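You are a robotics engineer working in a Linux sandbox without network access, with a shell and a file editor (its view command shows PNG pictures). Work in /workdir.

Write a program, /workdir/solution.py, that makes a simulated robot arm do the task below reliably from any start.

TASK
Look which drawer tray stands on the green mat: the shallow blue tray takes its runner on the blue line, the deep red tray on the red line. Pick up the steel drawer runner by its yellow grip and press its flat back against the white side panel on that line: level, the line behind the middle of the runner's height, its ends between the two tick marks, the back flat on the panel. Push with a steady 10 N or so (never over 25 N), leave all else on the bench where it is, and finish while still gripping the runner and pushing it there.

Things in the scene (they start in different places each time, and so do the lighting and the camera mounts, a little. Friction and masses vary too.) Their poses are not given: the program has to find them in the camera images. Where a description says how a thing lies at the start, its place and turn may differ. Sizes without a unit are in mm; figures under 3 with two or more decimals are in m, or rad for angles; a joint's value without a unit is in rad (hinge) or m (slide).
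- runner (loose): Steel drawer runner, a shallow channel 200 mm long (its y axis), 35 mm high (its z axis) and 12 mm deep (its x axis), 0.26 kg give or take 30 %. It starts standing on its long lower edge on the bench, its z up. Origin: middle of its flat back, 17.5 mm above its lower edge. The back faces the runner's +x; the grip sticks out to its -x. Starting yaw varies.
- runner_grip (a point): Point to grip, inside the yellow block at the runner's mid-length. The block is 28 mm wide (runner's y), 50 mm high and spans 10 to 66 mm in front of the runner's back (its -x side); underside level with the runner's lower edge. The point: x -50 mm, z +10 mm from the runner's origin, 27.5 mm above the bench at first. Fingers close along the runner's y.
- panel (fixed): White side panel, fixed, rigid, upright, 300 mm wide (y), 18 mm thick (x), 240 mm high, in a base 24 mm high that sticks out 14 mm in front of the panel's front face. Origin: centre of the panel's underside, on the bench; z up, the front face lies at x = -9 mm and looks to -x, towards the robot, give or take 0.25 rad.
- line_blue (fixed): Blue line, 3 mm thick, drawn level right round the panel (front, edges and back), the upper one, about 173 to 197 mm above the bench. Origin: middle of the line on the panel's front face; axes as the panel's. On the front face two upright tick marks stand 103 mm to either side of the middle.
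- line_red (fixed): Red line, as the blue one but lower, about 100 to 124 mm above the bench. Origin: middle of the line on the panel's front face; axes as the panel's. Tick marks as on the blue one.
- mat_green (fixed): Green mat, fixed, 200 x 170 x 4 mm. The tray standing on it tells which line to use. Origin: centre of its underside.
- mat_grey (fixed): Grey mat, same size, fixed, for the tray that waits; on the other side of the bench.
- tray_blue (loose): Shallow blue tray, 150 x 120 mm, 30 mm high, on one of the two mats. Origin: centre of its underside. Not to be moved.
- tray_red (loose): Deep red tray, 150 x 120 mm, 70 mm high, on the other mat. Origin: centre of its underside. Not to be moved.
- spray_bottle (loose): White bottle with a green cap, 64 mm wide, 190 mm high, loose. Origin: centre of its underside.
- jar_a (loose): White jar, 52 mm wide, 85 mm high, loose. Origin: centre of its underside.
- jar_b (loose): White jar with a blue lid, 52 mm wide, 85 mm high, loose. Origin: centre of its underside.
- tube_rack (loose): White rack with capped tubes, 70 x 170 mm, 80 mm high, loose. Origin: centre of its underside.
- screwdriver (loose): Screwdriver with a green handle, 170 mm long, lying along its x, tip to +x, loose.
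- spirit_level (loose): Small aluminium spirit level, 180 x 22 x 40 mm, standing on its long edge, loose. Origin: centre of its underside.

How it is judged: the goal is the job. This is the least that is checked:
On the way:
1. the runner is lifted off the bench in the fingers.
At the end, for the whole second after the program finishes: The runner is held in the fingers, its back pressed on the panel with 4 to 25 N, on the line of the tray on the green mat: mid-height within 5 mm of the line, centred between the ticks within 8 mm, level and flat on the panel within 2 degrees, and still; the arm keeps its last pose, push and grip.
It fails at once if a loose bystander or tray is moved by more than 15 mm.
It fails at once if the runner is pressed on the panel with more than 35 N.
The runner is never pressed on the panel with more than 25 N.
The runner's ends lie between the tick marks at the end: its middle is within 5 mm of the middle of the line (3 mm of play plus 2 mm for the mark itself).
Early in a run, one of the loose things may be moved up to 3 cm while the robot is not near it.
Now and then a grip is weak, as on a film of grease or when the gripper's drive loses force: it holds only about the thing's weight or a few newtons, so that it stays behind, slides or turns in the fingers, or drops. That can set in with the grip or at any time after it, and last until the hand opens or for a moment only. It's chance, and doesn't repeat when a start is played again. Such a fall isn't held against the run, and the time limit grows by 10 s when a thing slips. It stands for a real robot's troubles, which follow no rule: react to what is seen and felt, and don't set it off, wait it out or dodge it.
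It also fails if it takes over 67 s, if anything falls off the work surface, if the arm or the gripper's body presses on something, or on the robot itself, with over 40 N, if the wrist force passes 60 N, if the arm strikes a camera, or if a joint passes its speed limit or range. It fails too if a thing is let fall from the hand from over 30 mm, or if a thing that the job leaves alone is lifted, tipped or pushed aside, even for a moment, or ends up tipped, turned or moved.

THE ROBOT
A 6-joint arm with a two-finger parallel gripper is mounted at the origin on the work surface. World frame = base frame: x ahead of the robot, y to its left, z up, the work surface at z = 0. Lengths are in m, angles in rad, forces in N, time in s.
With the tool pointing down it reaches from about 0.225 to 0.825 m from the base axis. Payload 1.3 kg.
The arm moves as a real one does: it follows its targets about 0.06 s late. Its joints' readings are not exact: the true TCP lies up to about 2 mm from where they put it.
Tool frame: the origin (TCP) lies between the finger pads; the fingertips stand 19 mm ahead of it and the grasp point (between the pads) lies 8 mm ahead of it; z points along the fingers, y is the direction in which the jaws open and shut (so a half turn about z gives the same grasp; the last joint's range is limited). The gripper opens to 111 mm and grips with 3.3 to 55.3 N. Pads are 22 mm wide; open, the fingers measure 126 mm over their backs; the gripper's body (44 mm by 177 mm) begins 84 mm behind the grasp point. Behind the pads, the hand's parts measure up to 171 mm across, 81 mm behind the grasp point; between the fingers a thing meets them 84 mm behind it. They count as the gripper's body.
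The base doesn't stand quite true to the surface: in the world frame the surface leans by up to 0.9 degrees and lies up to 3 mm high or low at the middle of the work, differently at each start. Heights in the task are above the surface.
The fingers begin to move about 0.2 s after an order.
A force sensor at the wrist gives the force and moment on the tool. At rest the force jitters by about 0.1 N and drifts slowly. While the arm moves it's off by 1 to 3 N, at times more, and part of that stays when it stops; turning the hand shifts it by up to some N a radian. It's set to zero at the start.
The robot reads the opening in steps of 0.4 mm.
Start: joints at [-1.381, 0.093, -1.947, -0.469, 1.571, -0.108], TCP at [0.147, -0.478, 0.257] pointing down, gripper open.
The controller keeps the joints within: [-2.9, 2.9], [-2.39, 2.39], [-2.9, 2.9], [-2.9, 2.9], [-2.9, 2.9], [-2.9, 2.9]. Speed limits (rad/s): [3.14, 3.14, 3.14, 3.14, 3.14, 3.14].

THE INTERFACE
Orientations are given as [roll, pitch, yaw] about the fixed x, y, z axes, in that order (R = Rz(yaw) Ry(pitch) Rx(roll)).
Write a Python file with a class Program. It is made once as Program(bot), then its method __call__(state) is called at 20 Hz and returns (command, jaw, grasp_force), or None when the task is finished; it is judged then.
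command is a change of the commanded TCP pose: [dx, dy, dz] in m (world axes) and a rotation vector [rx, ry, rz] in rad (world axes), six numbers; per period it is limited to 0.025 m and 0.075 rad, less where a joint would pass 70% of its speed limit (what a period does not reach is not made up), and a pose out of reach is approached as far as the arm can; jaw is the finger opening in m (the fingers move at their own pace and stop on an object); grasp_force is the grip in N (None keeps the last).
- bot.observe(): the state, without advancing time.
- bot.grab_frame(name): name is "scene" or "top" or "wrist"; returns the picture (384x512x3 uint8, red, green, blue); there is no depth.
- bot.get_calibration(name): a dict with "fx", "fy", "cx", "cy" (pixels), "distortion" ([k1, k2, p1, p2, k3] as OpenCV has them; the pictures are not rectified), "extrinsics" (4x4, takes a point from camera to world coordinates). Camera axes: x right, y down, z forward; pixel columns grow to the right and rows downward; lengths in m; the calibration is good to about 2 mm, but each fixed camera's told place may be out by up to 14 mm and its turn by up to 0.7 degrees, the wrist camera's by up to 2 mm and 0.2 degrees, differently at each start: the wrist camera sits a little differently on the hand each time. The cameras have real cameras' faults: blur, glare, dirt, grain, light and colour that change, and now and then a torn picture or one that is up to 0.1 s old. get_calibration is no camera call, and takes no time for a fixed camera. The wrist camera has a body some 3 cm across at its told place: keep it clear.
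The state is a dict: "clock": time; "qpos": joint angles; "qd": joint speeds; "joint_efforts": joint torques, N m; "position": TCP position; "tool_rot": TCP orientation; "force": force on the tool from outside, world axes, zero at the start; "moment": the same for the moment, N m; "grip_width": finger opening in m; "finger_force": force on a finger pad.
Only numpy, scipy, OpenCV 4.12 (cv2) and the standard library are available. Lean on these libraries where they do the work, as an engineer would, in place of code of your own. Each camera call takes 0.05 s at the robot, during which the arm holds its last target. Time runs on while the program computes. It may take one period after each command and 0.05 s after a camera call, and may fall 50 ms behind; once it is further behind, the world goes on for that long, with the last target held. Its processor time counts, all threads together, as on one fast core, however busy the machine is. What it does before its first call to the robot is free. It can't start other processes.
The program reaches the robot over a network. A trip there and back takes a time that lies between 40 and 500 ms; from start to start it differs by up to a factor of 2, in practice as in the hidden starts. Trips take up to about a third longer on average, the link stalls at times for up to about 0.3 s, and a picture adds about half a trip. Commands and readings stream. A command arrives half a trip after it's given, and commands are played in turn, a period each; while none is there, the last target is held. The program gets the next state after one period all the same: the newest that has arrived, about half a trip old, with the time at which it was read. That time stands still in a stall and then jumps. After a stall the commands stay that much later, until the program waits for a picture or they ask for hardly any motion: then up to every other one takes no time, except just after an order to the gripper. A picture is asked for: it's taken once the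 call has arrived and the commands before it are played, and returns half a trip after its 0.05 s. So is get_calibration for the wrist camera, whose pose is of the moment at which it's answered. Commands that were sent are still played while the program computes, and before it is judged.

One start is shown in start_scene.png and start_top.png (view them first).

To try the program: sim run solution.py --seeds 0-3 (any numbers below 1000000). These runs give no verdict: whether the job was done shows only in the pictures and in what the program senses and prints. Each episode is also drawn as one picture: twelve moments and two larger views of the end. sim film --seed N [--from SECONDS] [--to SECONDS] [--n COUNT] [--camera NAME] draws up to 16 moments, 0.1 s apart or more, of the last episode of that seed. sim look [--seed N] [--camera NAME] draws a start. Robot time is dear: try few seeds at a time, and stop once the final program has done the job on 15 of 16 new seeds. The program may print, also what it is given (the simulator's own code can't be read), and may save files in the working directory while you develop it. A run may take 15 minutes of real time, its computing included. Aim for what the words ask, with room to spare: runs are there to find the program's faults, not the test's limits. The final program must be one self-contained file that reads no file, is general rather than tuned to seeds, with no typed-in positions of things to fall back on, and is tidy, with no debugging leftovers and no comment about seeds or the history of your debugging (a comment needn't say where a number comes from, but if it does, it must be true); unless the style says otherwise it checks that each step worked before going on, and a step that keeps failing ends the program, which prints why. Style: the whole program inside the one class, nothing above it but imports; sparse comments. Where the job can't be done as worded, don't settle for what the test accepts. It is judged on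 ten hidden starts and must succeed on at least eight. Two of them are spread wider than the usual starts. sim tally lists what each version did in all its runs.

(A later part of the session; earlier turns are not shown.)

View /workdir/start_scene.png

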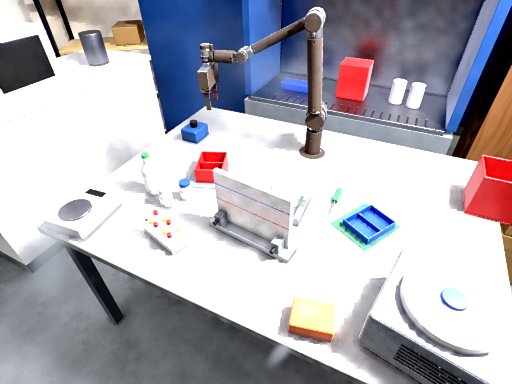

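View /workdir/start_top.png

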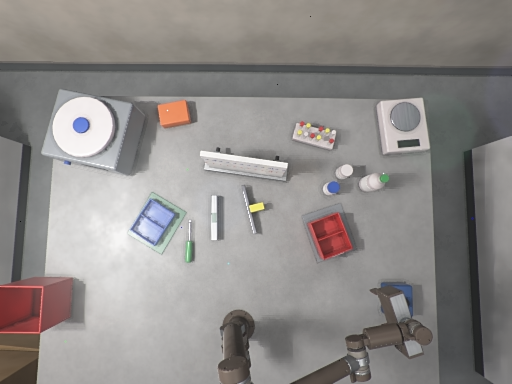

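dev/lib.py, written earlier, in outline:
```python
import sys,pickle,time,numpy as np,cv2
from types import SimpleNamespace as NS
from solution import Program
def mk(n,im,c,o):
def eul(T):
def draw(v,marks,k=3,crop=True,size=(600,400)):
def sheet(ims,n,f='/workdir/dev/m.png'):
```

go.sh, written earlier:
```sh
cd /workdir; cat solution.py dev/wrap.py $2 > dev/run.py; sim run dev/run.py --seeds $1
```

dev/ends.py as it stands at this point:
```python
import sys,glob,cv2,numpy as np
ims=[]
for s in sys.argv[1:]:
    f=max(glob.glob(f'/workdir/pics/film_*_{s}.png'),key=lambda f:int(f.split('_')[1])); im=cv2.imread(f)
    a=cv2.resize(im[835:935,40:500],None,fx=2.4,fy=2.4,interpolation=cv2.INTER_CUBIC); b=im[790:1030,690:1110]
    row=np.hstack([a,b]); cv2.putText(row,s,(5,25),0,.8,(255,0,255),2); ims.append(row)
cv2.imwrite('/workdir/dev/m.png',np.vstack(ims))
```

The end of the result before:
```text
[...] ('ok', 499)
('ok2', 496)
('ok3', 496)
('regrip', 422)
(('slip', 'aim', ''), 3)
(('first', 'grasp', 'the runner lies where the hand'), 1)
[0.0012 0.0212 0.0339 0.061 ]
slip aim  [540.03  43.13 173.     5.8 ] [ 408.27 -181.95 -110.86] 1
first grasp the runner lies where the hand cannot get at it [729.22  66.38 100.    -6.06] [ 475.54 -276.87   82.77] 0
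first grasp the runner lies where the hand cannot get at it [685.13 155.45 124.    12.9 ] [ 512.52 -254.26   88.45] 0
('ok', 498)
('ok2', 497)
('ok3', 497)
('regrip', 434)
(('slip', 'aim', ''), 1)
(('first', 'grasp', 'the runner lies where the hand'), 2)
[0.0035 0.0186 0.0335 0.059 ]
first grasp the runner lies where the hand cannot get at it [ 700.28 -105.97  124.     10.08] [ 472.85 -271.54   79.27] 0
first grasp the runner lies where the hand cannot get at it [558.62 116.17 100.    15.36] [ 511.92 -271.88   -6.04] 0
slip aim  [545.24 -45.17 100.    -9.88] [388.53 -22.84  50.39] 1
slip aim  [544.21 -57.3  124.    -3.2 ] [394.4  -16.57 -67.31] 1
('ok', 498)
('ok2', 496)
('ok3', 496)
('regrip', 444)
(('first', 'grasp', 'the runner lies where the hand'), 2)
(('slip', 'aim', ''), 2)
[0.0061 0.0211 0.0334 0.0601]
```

```bash
cd /workdir; for r in 109 200-203 204-207; do sim run solution.py --seeds $r | grep -v -e drawn -e printed; done; python3 dev/ends.py 200 201 202 203 204 205 206 207
```

View /workdir/dev/m.png

```text
seed 109: ran (40.9 s, 0.93 s of it while the program computed)
  peaks (forces smoothed over 0.04 s; joint_speed as a share of its limit): {'wrist_N': 11.36, 'joint_speed': 0.48}
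    The red tray stands on the green mat.
    Pressing on the red line with 9.8 N: -0.4 mm along, +0.0 mm up, turned by 0.1 degrees.
1 run
seed 200: ran (21.92 s, 1.06 s of it while the program computed)
  peaks (forces smoothed over 0.04 s; joint_speed as a share of its limit): {'wrist_N': 9.51, 'joint_speed': 0.49}
    The red tray stands on the green mat.
    Pressing on the red line with 9.3 N: +0.1 mm along, +0.5 mm up, turned by 0.4 degrees.
seed 201: ran (20.24 s, 1.01 s of it while the program computed)
  peaks (forces smoothed over 0.04 s; joint_speed as a share of its limit): {'wrist_N': 9.96, 'joint_speed': 0.56}
    The blue tray stands on the green mat.
    Pressing on the blue line with 9.7 N: -0.1 mm along, -0.5 mm up, turned by 0.1 degrees.
seed 202: ran (20.62 s, 1.05 s of it while the program computed)
  peaks (forces smoothed over 0.04 s; joint_speed as a share of its limit): {'wrist_N': 9.95, 'joint_speed': 0.51}
    The blue tray stands on the green mat.
    Pressing on the blue line with 9.7 N: -0.4 mm along, -0.2 mm up, turned by 0.1 degrees.
seed 203: ran (21.22 s, 0.99 s of it while the program computed)
  peaks (forces smoothed over 0.04 s; joint_speed as a share of its limit): {'wrist_N': 9.27, 'joint_speed': 0.48}
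    The blue tray stands on the green mat.
    Pressing on the blue line with 9.6 N: +0.1 mm along, -0.2 mm up, turned by 0.7 degrees.
4 run
seed 204: ran (21.23 s, 1.09 s of it while the program computed)
  peaks (forces smoothed over 0.04 s; joint_speed as a share of its limit): {'wrist_N': 9.77, 'joint_speed': 0.49}
    The blue tray stands on the green mat.
    Pressing on the blue line with 9.8 N: -0.3 mm along, -0.5 mm up, turned by 0.1 degrees.
seed 205: ran (31.12 s, 1.05 s of it while the program computed)
  peaks (forces smoothed over 0.04 s; joint_speed as a share of its limit): {'wrist_N': 9.75, 'joint_speed': 0.57}
    The blue tray stands on the green mat.
    Pressing on the blue line with 9.5 N: +0.9 mm along, +0.3 mm up, turned by 0.1 degrees.
seed 206: ran (21.97 s, 1.14 s of it while the program computed)
  peaks (forces smoothed over 0.04 s; joint_speed as a share of its limit): {'wrist_N': 10.07, 'joint_speed': 0.55}
    The red tray stands on the green mat.
    Pressing on the red line with 9.6 N: +1.2 mm along, -0.6 mm up, turned by 0.2 degrees.
seed 207: ran (33.15 s, 1.1 s of it while the program computed)
  peaks (forces smoothed over 0.04 s; joint_speed as a share of its limit): {'wrist_N': 19.17, 'joint_speed': 0.56}
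    The blue tray stands on the green mat.
    Pressing on the blue line with 9.6 N: -0.5 mm along, -0.6 mm up, turned by 0.2 degrees.
4 run
```

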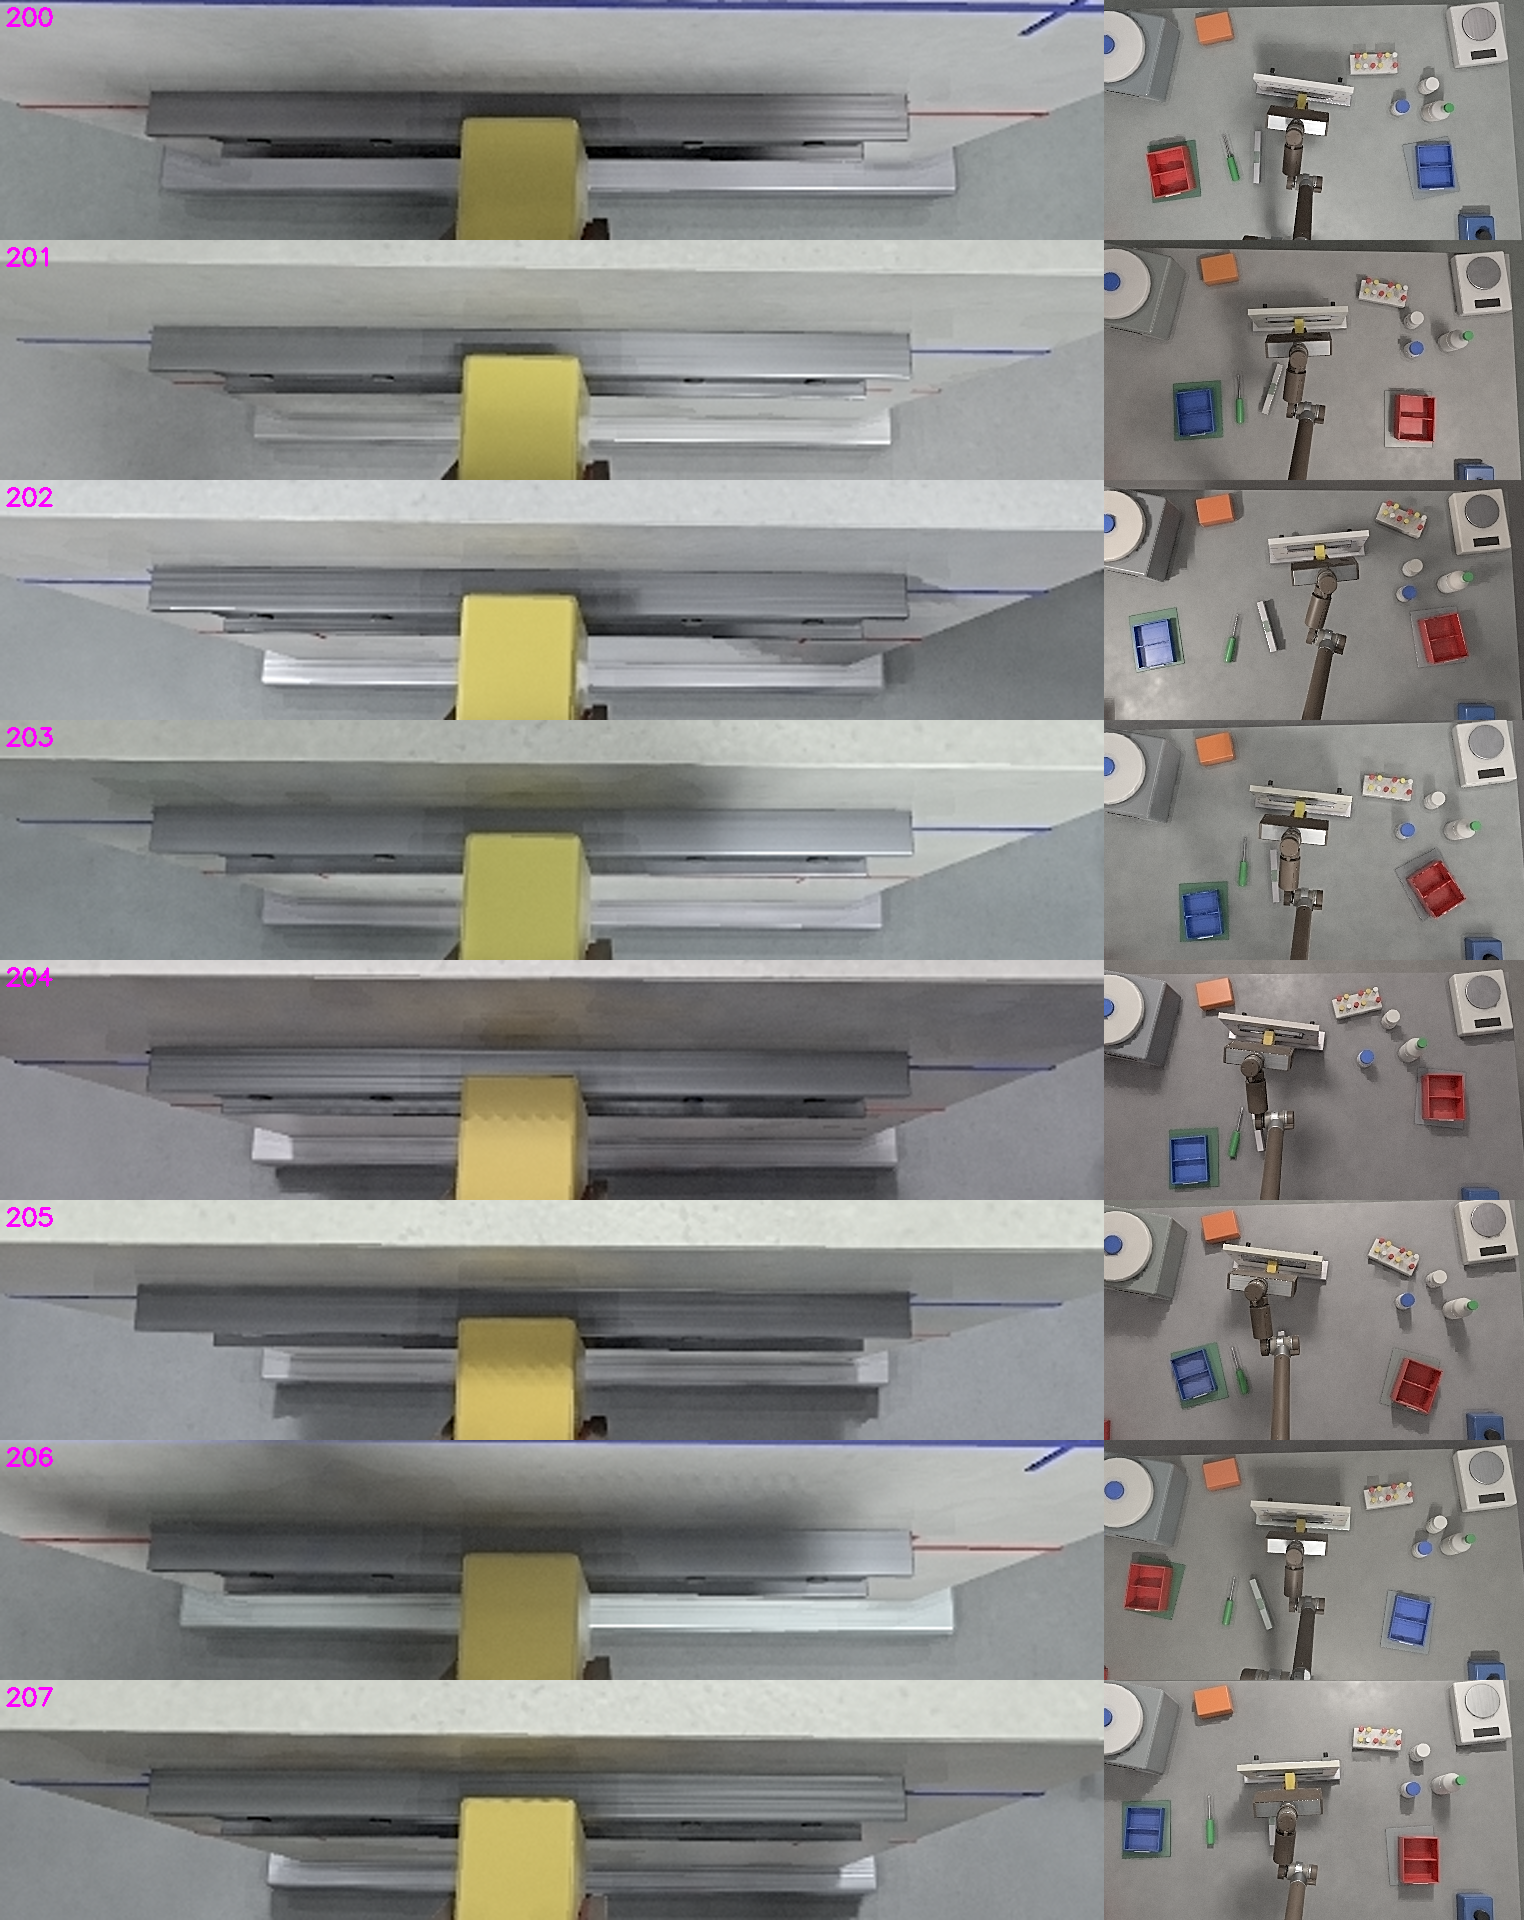

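```bash
cd /workdir; for r in 208-211 212-215; do sim run solution.py --seeds $r | grep -v -e drawn -e printed; done; python3 dev/ends.py 208 209 210 211 212 213 214 215; bash dev/go.sh 207; cd dev; python3 - <<'E'
from lib import *
import os
L=load(len(os.listdir('logs'))-1)
for st,T,j in L.log:
    if np.linalg.norm(st['force'])>10.5: print(round(st['clock'],2),st['position'],st['force'].round(1),j)
E
```

View /workdir/dev/m.png

```text
seed 208: ran (21.5 s, 1.12 s of it while the program computed)
  peaks (forces smoothed over 0.04 s; joint_speed as a share of its limit): {'wrist_N': 10.23, 'joint_speed': 0.55}
    The blue tray stands on the green mat.
    Pressing on the blue line with 9.3 N: -0.1 mm along, -0.1 mm up, turned by 0.1 degrees.
seed 209: ran (22.77 s, 1.02 s of it while the program computed)
  peaks (forces smoothed over 0.04 s; joint_speed as a share of its limit): {'wrist_N': 10.17, 'joint_speed': 0.55}
    The red tray stands on the green mat.
    Pressing on the red line with 9.5 N: -0.1 mm along, -0.4 mm up, turned by 0.1 degrees.
seed 210: ran (22.14 s, 1.04 s of it while the program computed)
  peaks (forces smoothed over 0.04 s; joint_speed as a share of its limit): {'wrist_N': 9.91, 'joint_speed': 0.55}
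    The red tray stands on the green mat.
    Pressing on the red line with 9.4 N: +1.5 mm along, -1.1 mm up, turned by 0.7 degrees.
seed 211: ran (21.42 s, 1.01 s of it while the program computed)
  peaks (forces smoothed over 0.04 s; joint_speed as a share of its limit): {'wrist_N': 9.36, 'joint_speed': 0.51}
    The blue tray stands on the green mat.
    Pressing on the blue line with 9.5 N: -0.8 mm along, -0.4 mm up, turned by 0.1 degrees.
4 run
seed 212: ran (23.06 s, 0.97 s of it while the program computed)
  peaks (forces smoothed over 0.04 s; joint_speed as a share of its limit): {'wrist_N': 9.79, 'joint_speed': 0.48}
    The blue tray stands on the green mat.
    Pressing on the blue line with 9.6 N: +0.1 mm along, -0.6 mm up, turned by 0.2 degrees.
seed 213: ran (37.58 s, 1.25 s of it while the program computed)
  peaks (forces smoothed over 0.04 s; joint_speed as a share of its limit): {'wrist_N': 16.03, 'joint_speed': 0.57}
    The blue tray stands on the green mat.
    At 13.5 s the runner has shifted in the fingers; gripping anew.
    Pressing on the blue line with 9.6 N: +0.0 mm along, +0.3 mm up, turned by 0.3 degrees.
seed 214: ran (19.4 s, 0.95 s of it while the program computed)
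  peaks (forces smoothed over 0.04 s; joint_speed as a share of its limit): {'wrist_N': 9.56, 'joint_speed': 0.55}
    The blue tray stands on the green mat.
    Pressing on the blue line with 9.6 N: +0.0 mm along, -0.3 mm up, turned by 0.1 degrees.
seed 215: ran (20.52 s, 0.96 s of it while the program computed)
  peaks (forces smoothed over 0.04 s; joint_speed as a share of its limit): {'wrist_N': 9.14, 'joint_speed': 0.47}
    The blue tray stands on the green mat.
    Pressing on the blue line with 9.4 N: +0.4 mm along, -0.2 mm up, turned by 0.2 degrees.
4 run
seed 207: ran (33.33 s, 0.98 s of it while the program computed)
  peaks (forces smoothed over 0.04 s; joint_speed as a share of its limit): {'wrist_N': 19.84, 'joint_speed': 0.56}
  printed:
    The blue tray stands on the green mat.
    Pressing on the blue line with 9.5 N: -0.6 mm along, -0.5 mm up, turned by 0.2 degrees.
    log 16
seed 207 drawn, picture: /workdir/pics/film_51_207.png
1 run
14.86 [ 0.3386 -0.0729  0.0406] [-2.8  1.2 10.3] 0.0
14.91 [ 0.339  -0.0731  0.0406] [-3.4  1.  15.1] 0.0
14.96 [ 0.3395 -0.0732  0.0406] [-4.3  0.8 20. ] 0.056
15.01 [ 0.3396 -0.0732  0.0406] [-4.1  1.  20. ] 0.056
15.06 [ 0.3396 -0.0732  0.0406] [-4.   0.9 19.6] 0.056
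15.11 [ 0.3396 -0.0732  0.0406] [-3.9  1.1 19.6] 0.056
15.16 [ 0.3396 -0.0732  0.0406] [-4.   1.  19.5] 0.056
15.21 [ 0.3396 -0.0732  0.0406] [-4.1  1.1 19.6] 0.056
15.26 [ 0.3396 -0.0732  0.0406] [-4.1  1.  19.6] 0.056
31.32 [ 0.5429 -0.0019  0.2144] [-10.4   0.3  -1.4] 0.0
31.42 [ 0.5429 -0.0019  0.2144] [-10.4   0.5  -1.5] 0.0
31.47 [ 0.5429 -0.0019  0.2143] [-10.5   0.4  -1.5] 0.0
31.52 [ 0.5429 -0.0019  0.2143] [-10.6   0.3  -1.5] 0.0
31.57 [ 0.5429 -0.0019  0.2143] [-10.6   0.5  -1.5] 0.0
31.62 [ 0.5429 -0.0019  0.2143] [-10.6   0.4  -1.4] 0.0
31.67 [ 0.5429 -0.0019  0.2143] [-10.5   0.4  -1.5] 0.0
31.72 [ 0.5429 -0.0019  0.2143] [-10.6   0.4  -1.5] 0.0
31.77 [ 0.5429 -0.0019  0.2143] [-10.6   0.5  -1.5] 0.0
```

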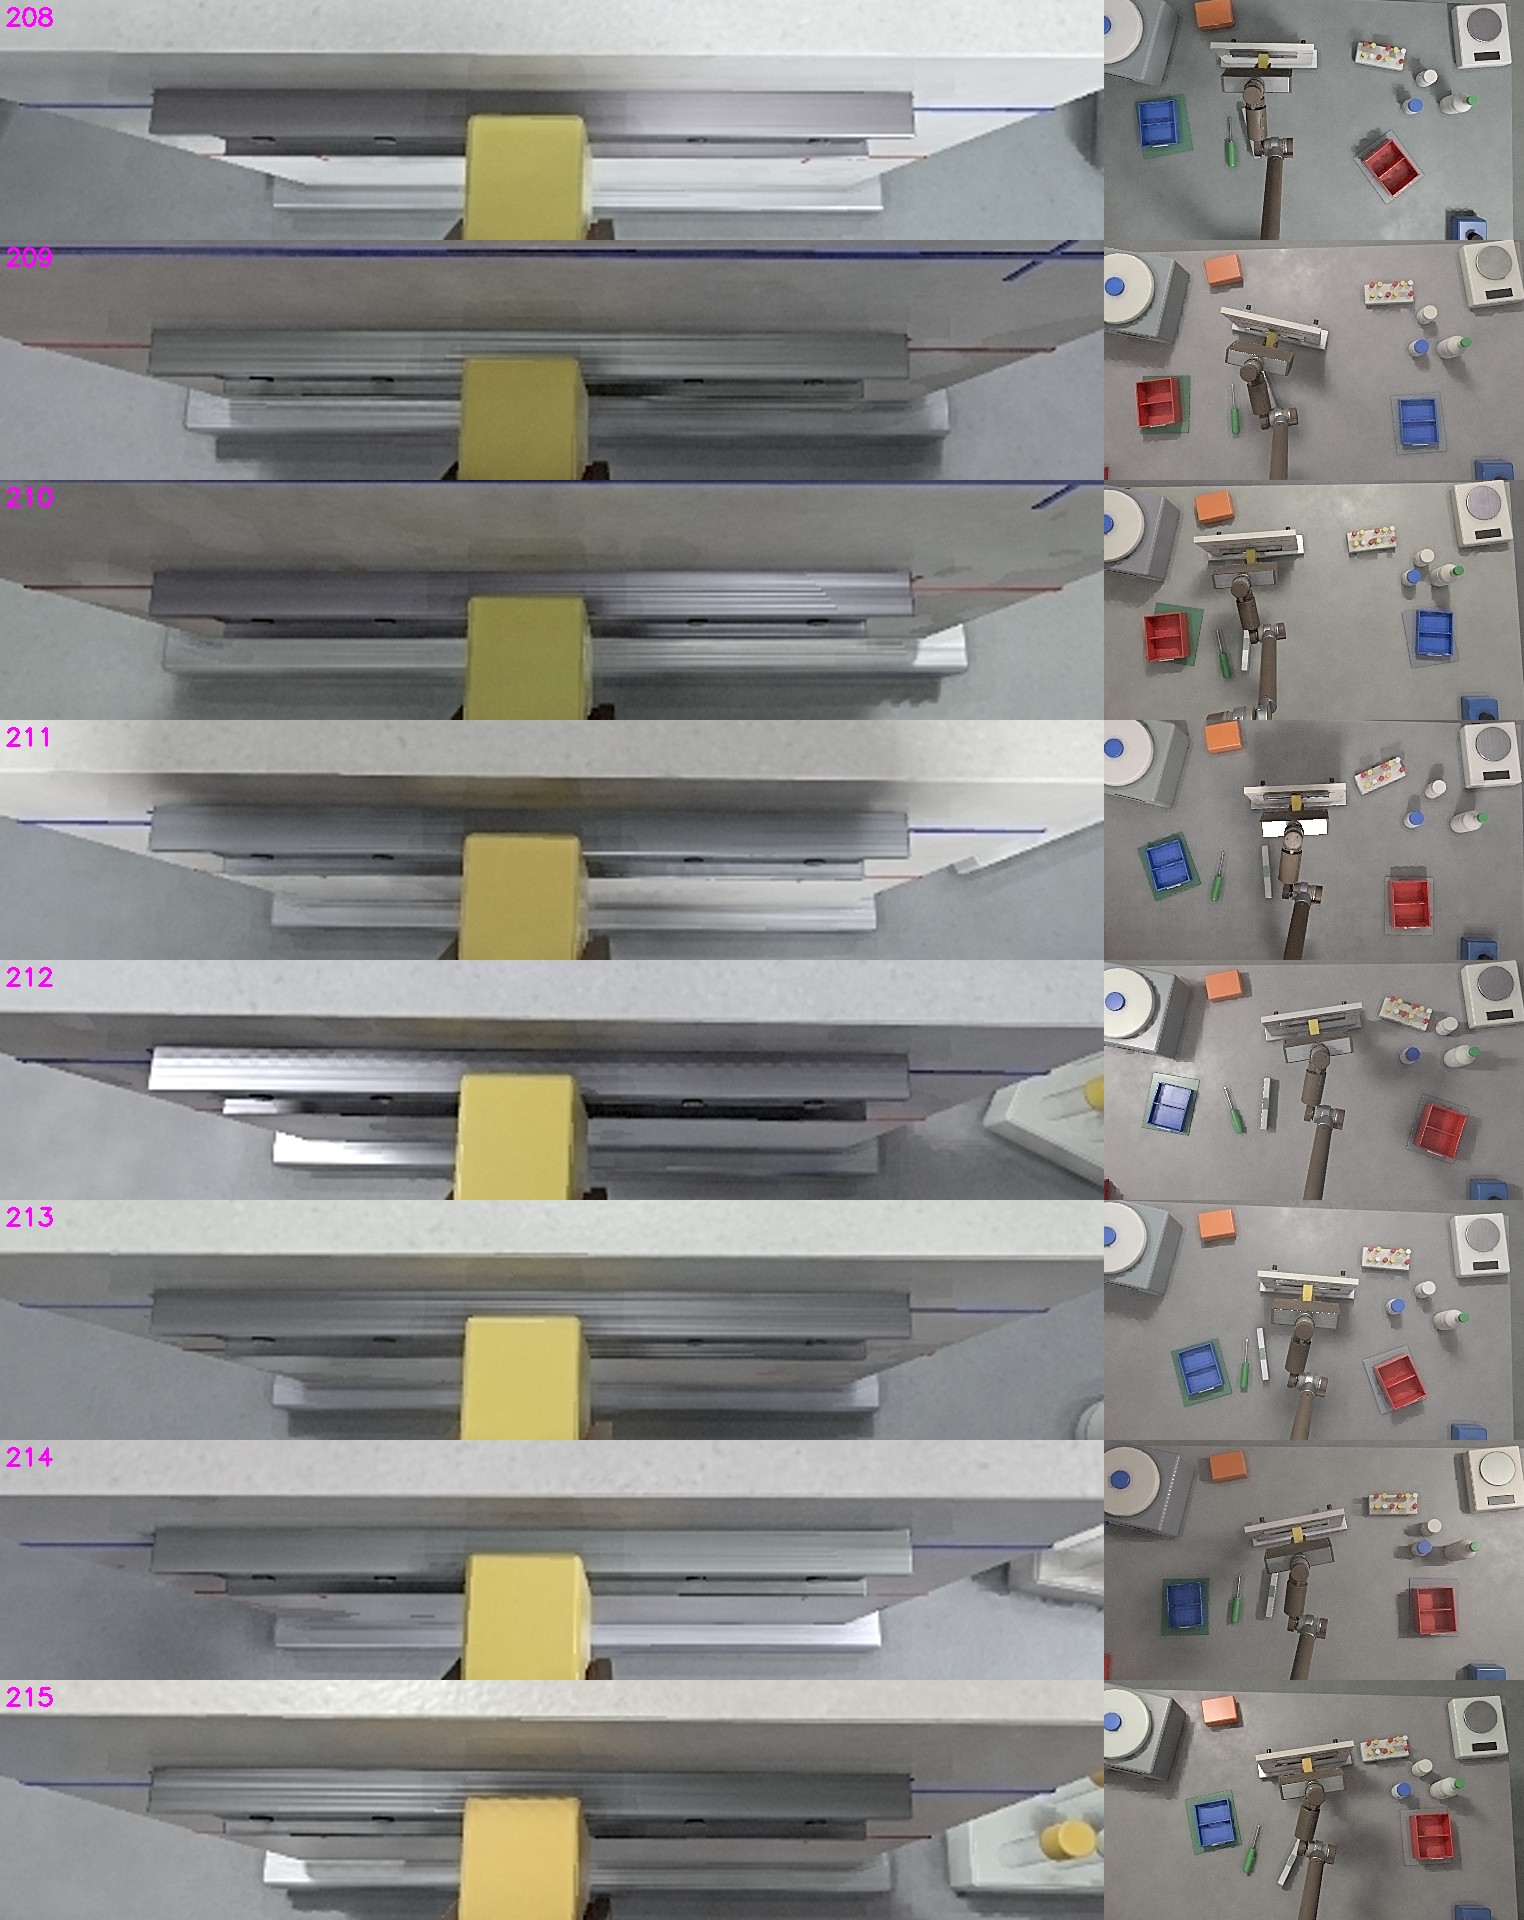

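```bash
cd /workdir; python3 - <<'E'
import subprocess,glob,cv2,numpy as np
ims=[]
for s in range(200,216):
    f=subprocess.run(f'sim look --seed {s} --camera top',shell=True,capture_output=True,text=True).stdout.split()[-1]
    a=cv2.resize(cv2.imread(f),(600,450),interpolation=cv2.INTER_CUBIC)
    b=cv2.imread(max(glob.glob(f'pics/film_*_{s}.png'),key=lambda f:int(f.split('_')[1])))[-450:,600:]
    def n(x): g=cv2.cvtColor(x,cv2.COLOR_BGR2GRAY).astype(np.float32); return np.clip(g/(cv2.GaussianBlur(g,(0,0),25)+1)*120,0,255)
    o=np.uint8(np.dstack([n(b),n(b),n(a)]))[105:345,100:500].copy(); cv2.putText(o,str(s),(5,230),0,.6,(0,255,255),2); ims.append(o)
cv2.imwrite('dev/m.png',np.vstack([np.hstack(ims[i:i+4]) for i in range(0,16,4)]))
E
sim tally | tail -12; grep -n "note\|seed" solution.py; wc -l solution.py
```

View /workdir/dev/m.png

```text
version 2, dev/run.py: 1 runs, on seeds 0; peak wrist force 15 N, highest fall 0 mm, largest shift of a thing to be left alone 0 mm
version 3, dev/run.py: 3 runs, on seeds 1-3; peak wrist force 10 N, highest fall 0 mm, largest shift of a thing to be left alone 0 mm
version 4, dev/run.py: 2 runs, on seeds 1-2; peak wrist force 12 N, highest fall 0 mm, largest shift of a thing to be left alone 0 mm
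version 5, dev/run.py: 4 runs, on seeds 15,35,37,41; peak wrist force 10 N, highest fall 0 mm, largest shift of a thing to be left alone 0 mm
version 6, dev/run.py: 1 runs, on seeds 6; peak wrist force 10 N, highest fall 0 mm, largest shift of a thing to be left alone 0 mm
version 7, dev/run.py: 1 runs, on seeds 8; peak wrist force 9 N, highest fall 40 mm, largest shift of a thing to be left alone 0 mm
version 8, dev/run.py: 1 runs, on seeds 13; peak wrist force 10 N, highest fall 0 mm, largest shift of a thing to be left alone 0 mm
version 9, dev/run.py: 2 runs, on seeds 9-10; peak wrist force 10 N, highest fall 99 mm, largest shift of a thing to be left alone 0 mm
version 10, solution.py: 16 runs, on seeds 100-115; peak wrist force 10 N, highest fall 0 mm, largest shift of a thing to be left alone 0 mm
version 11, dev/run.py: 1 runs, on seeds 109; peak wrist force 4 N, highest fall 0 mm, largest shift of a thing to be left alone 0 mm
version 12, solution.py as it stands: 17 runs, on seeds 109,200-215; peak wrist force 19 N, highest fall 0 mm, largest shift of a thing to be left alone 0 mm
version 13, dev/run.py: 1 runs, on seeds 207; peak wrist force 20 N, highest fall 0 mm, largest shift of a thing to be left alone 0 mm
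915 solution.py
```

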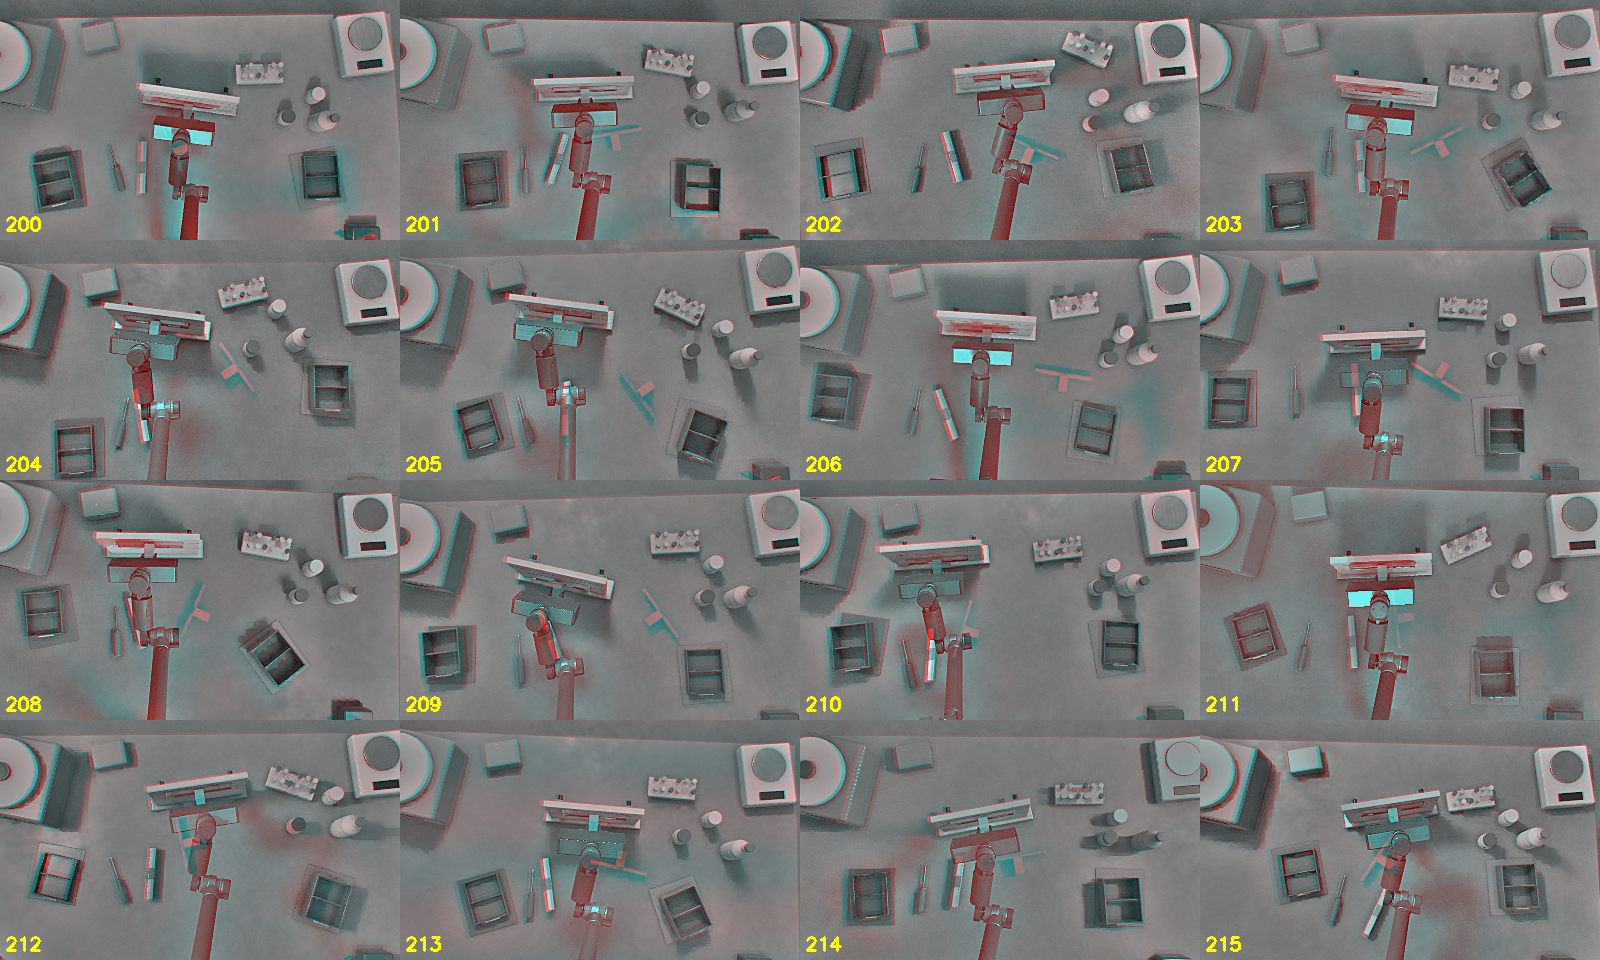

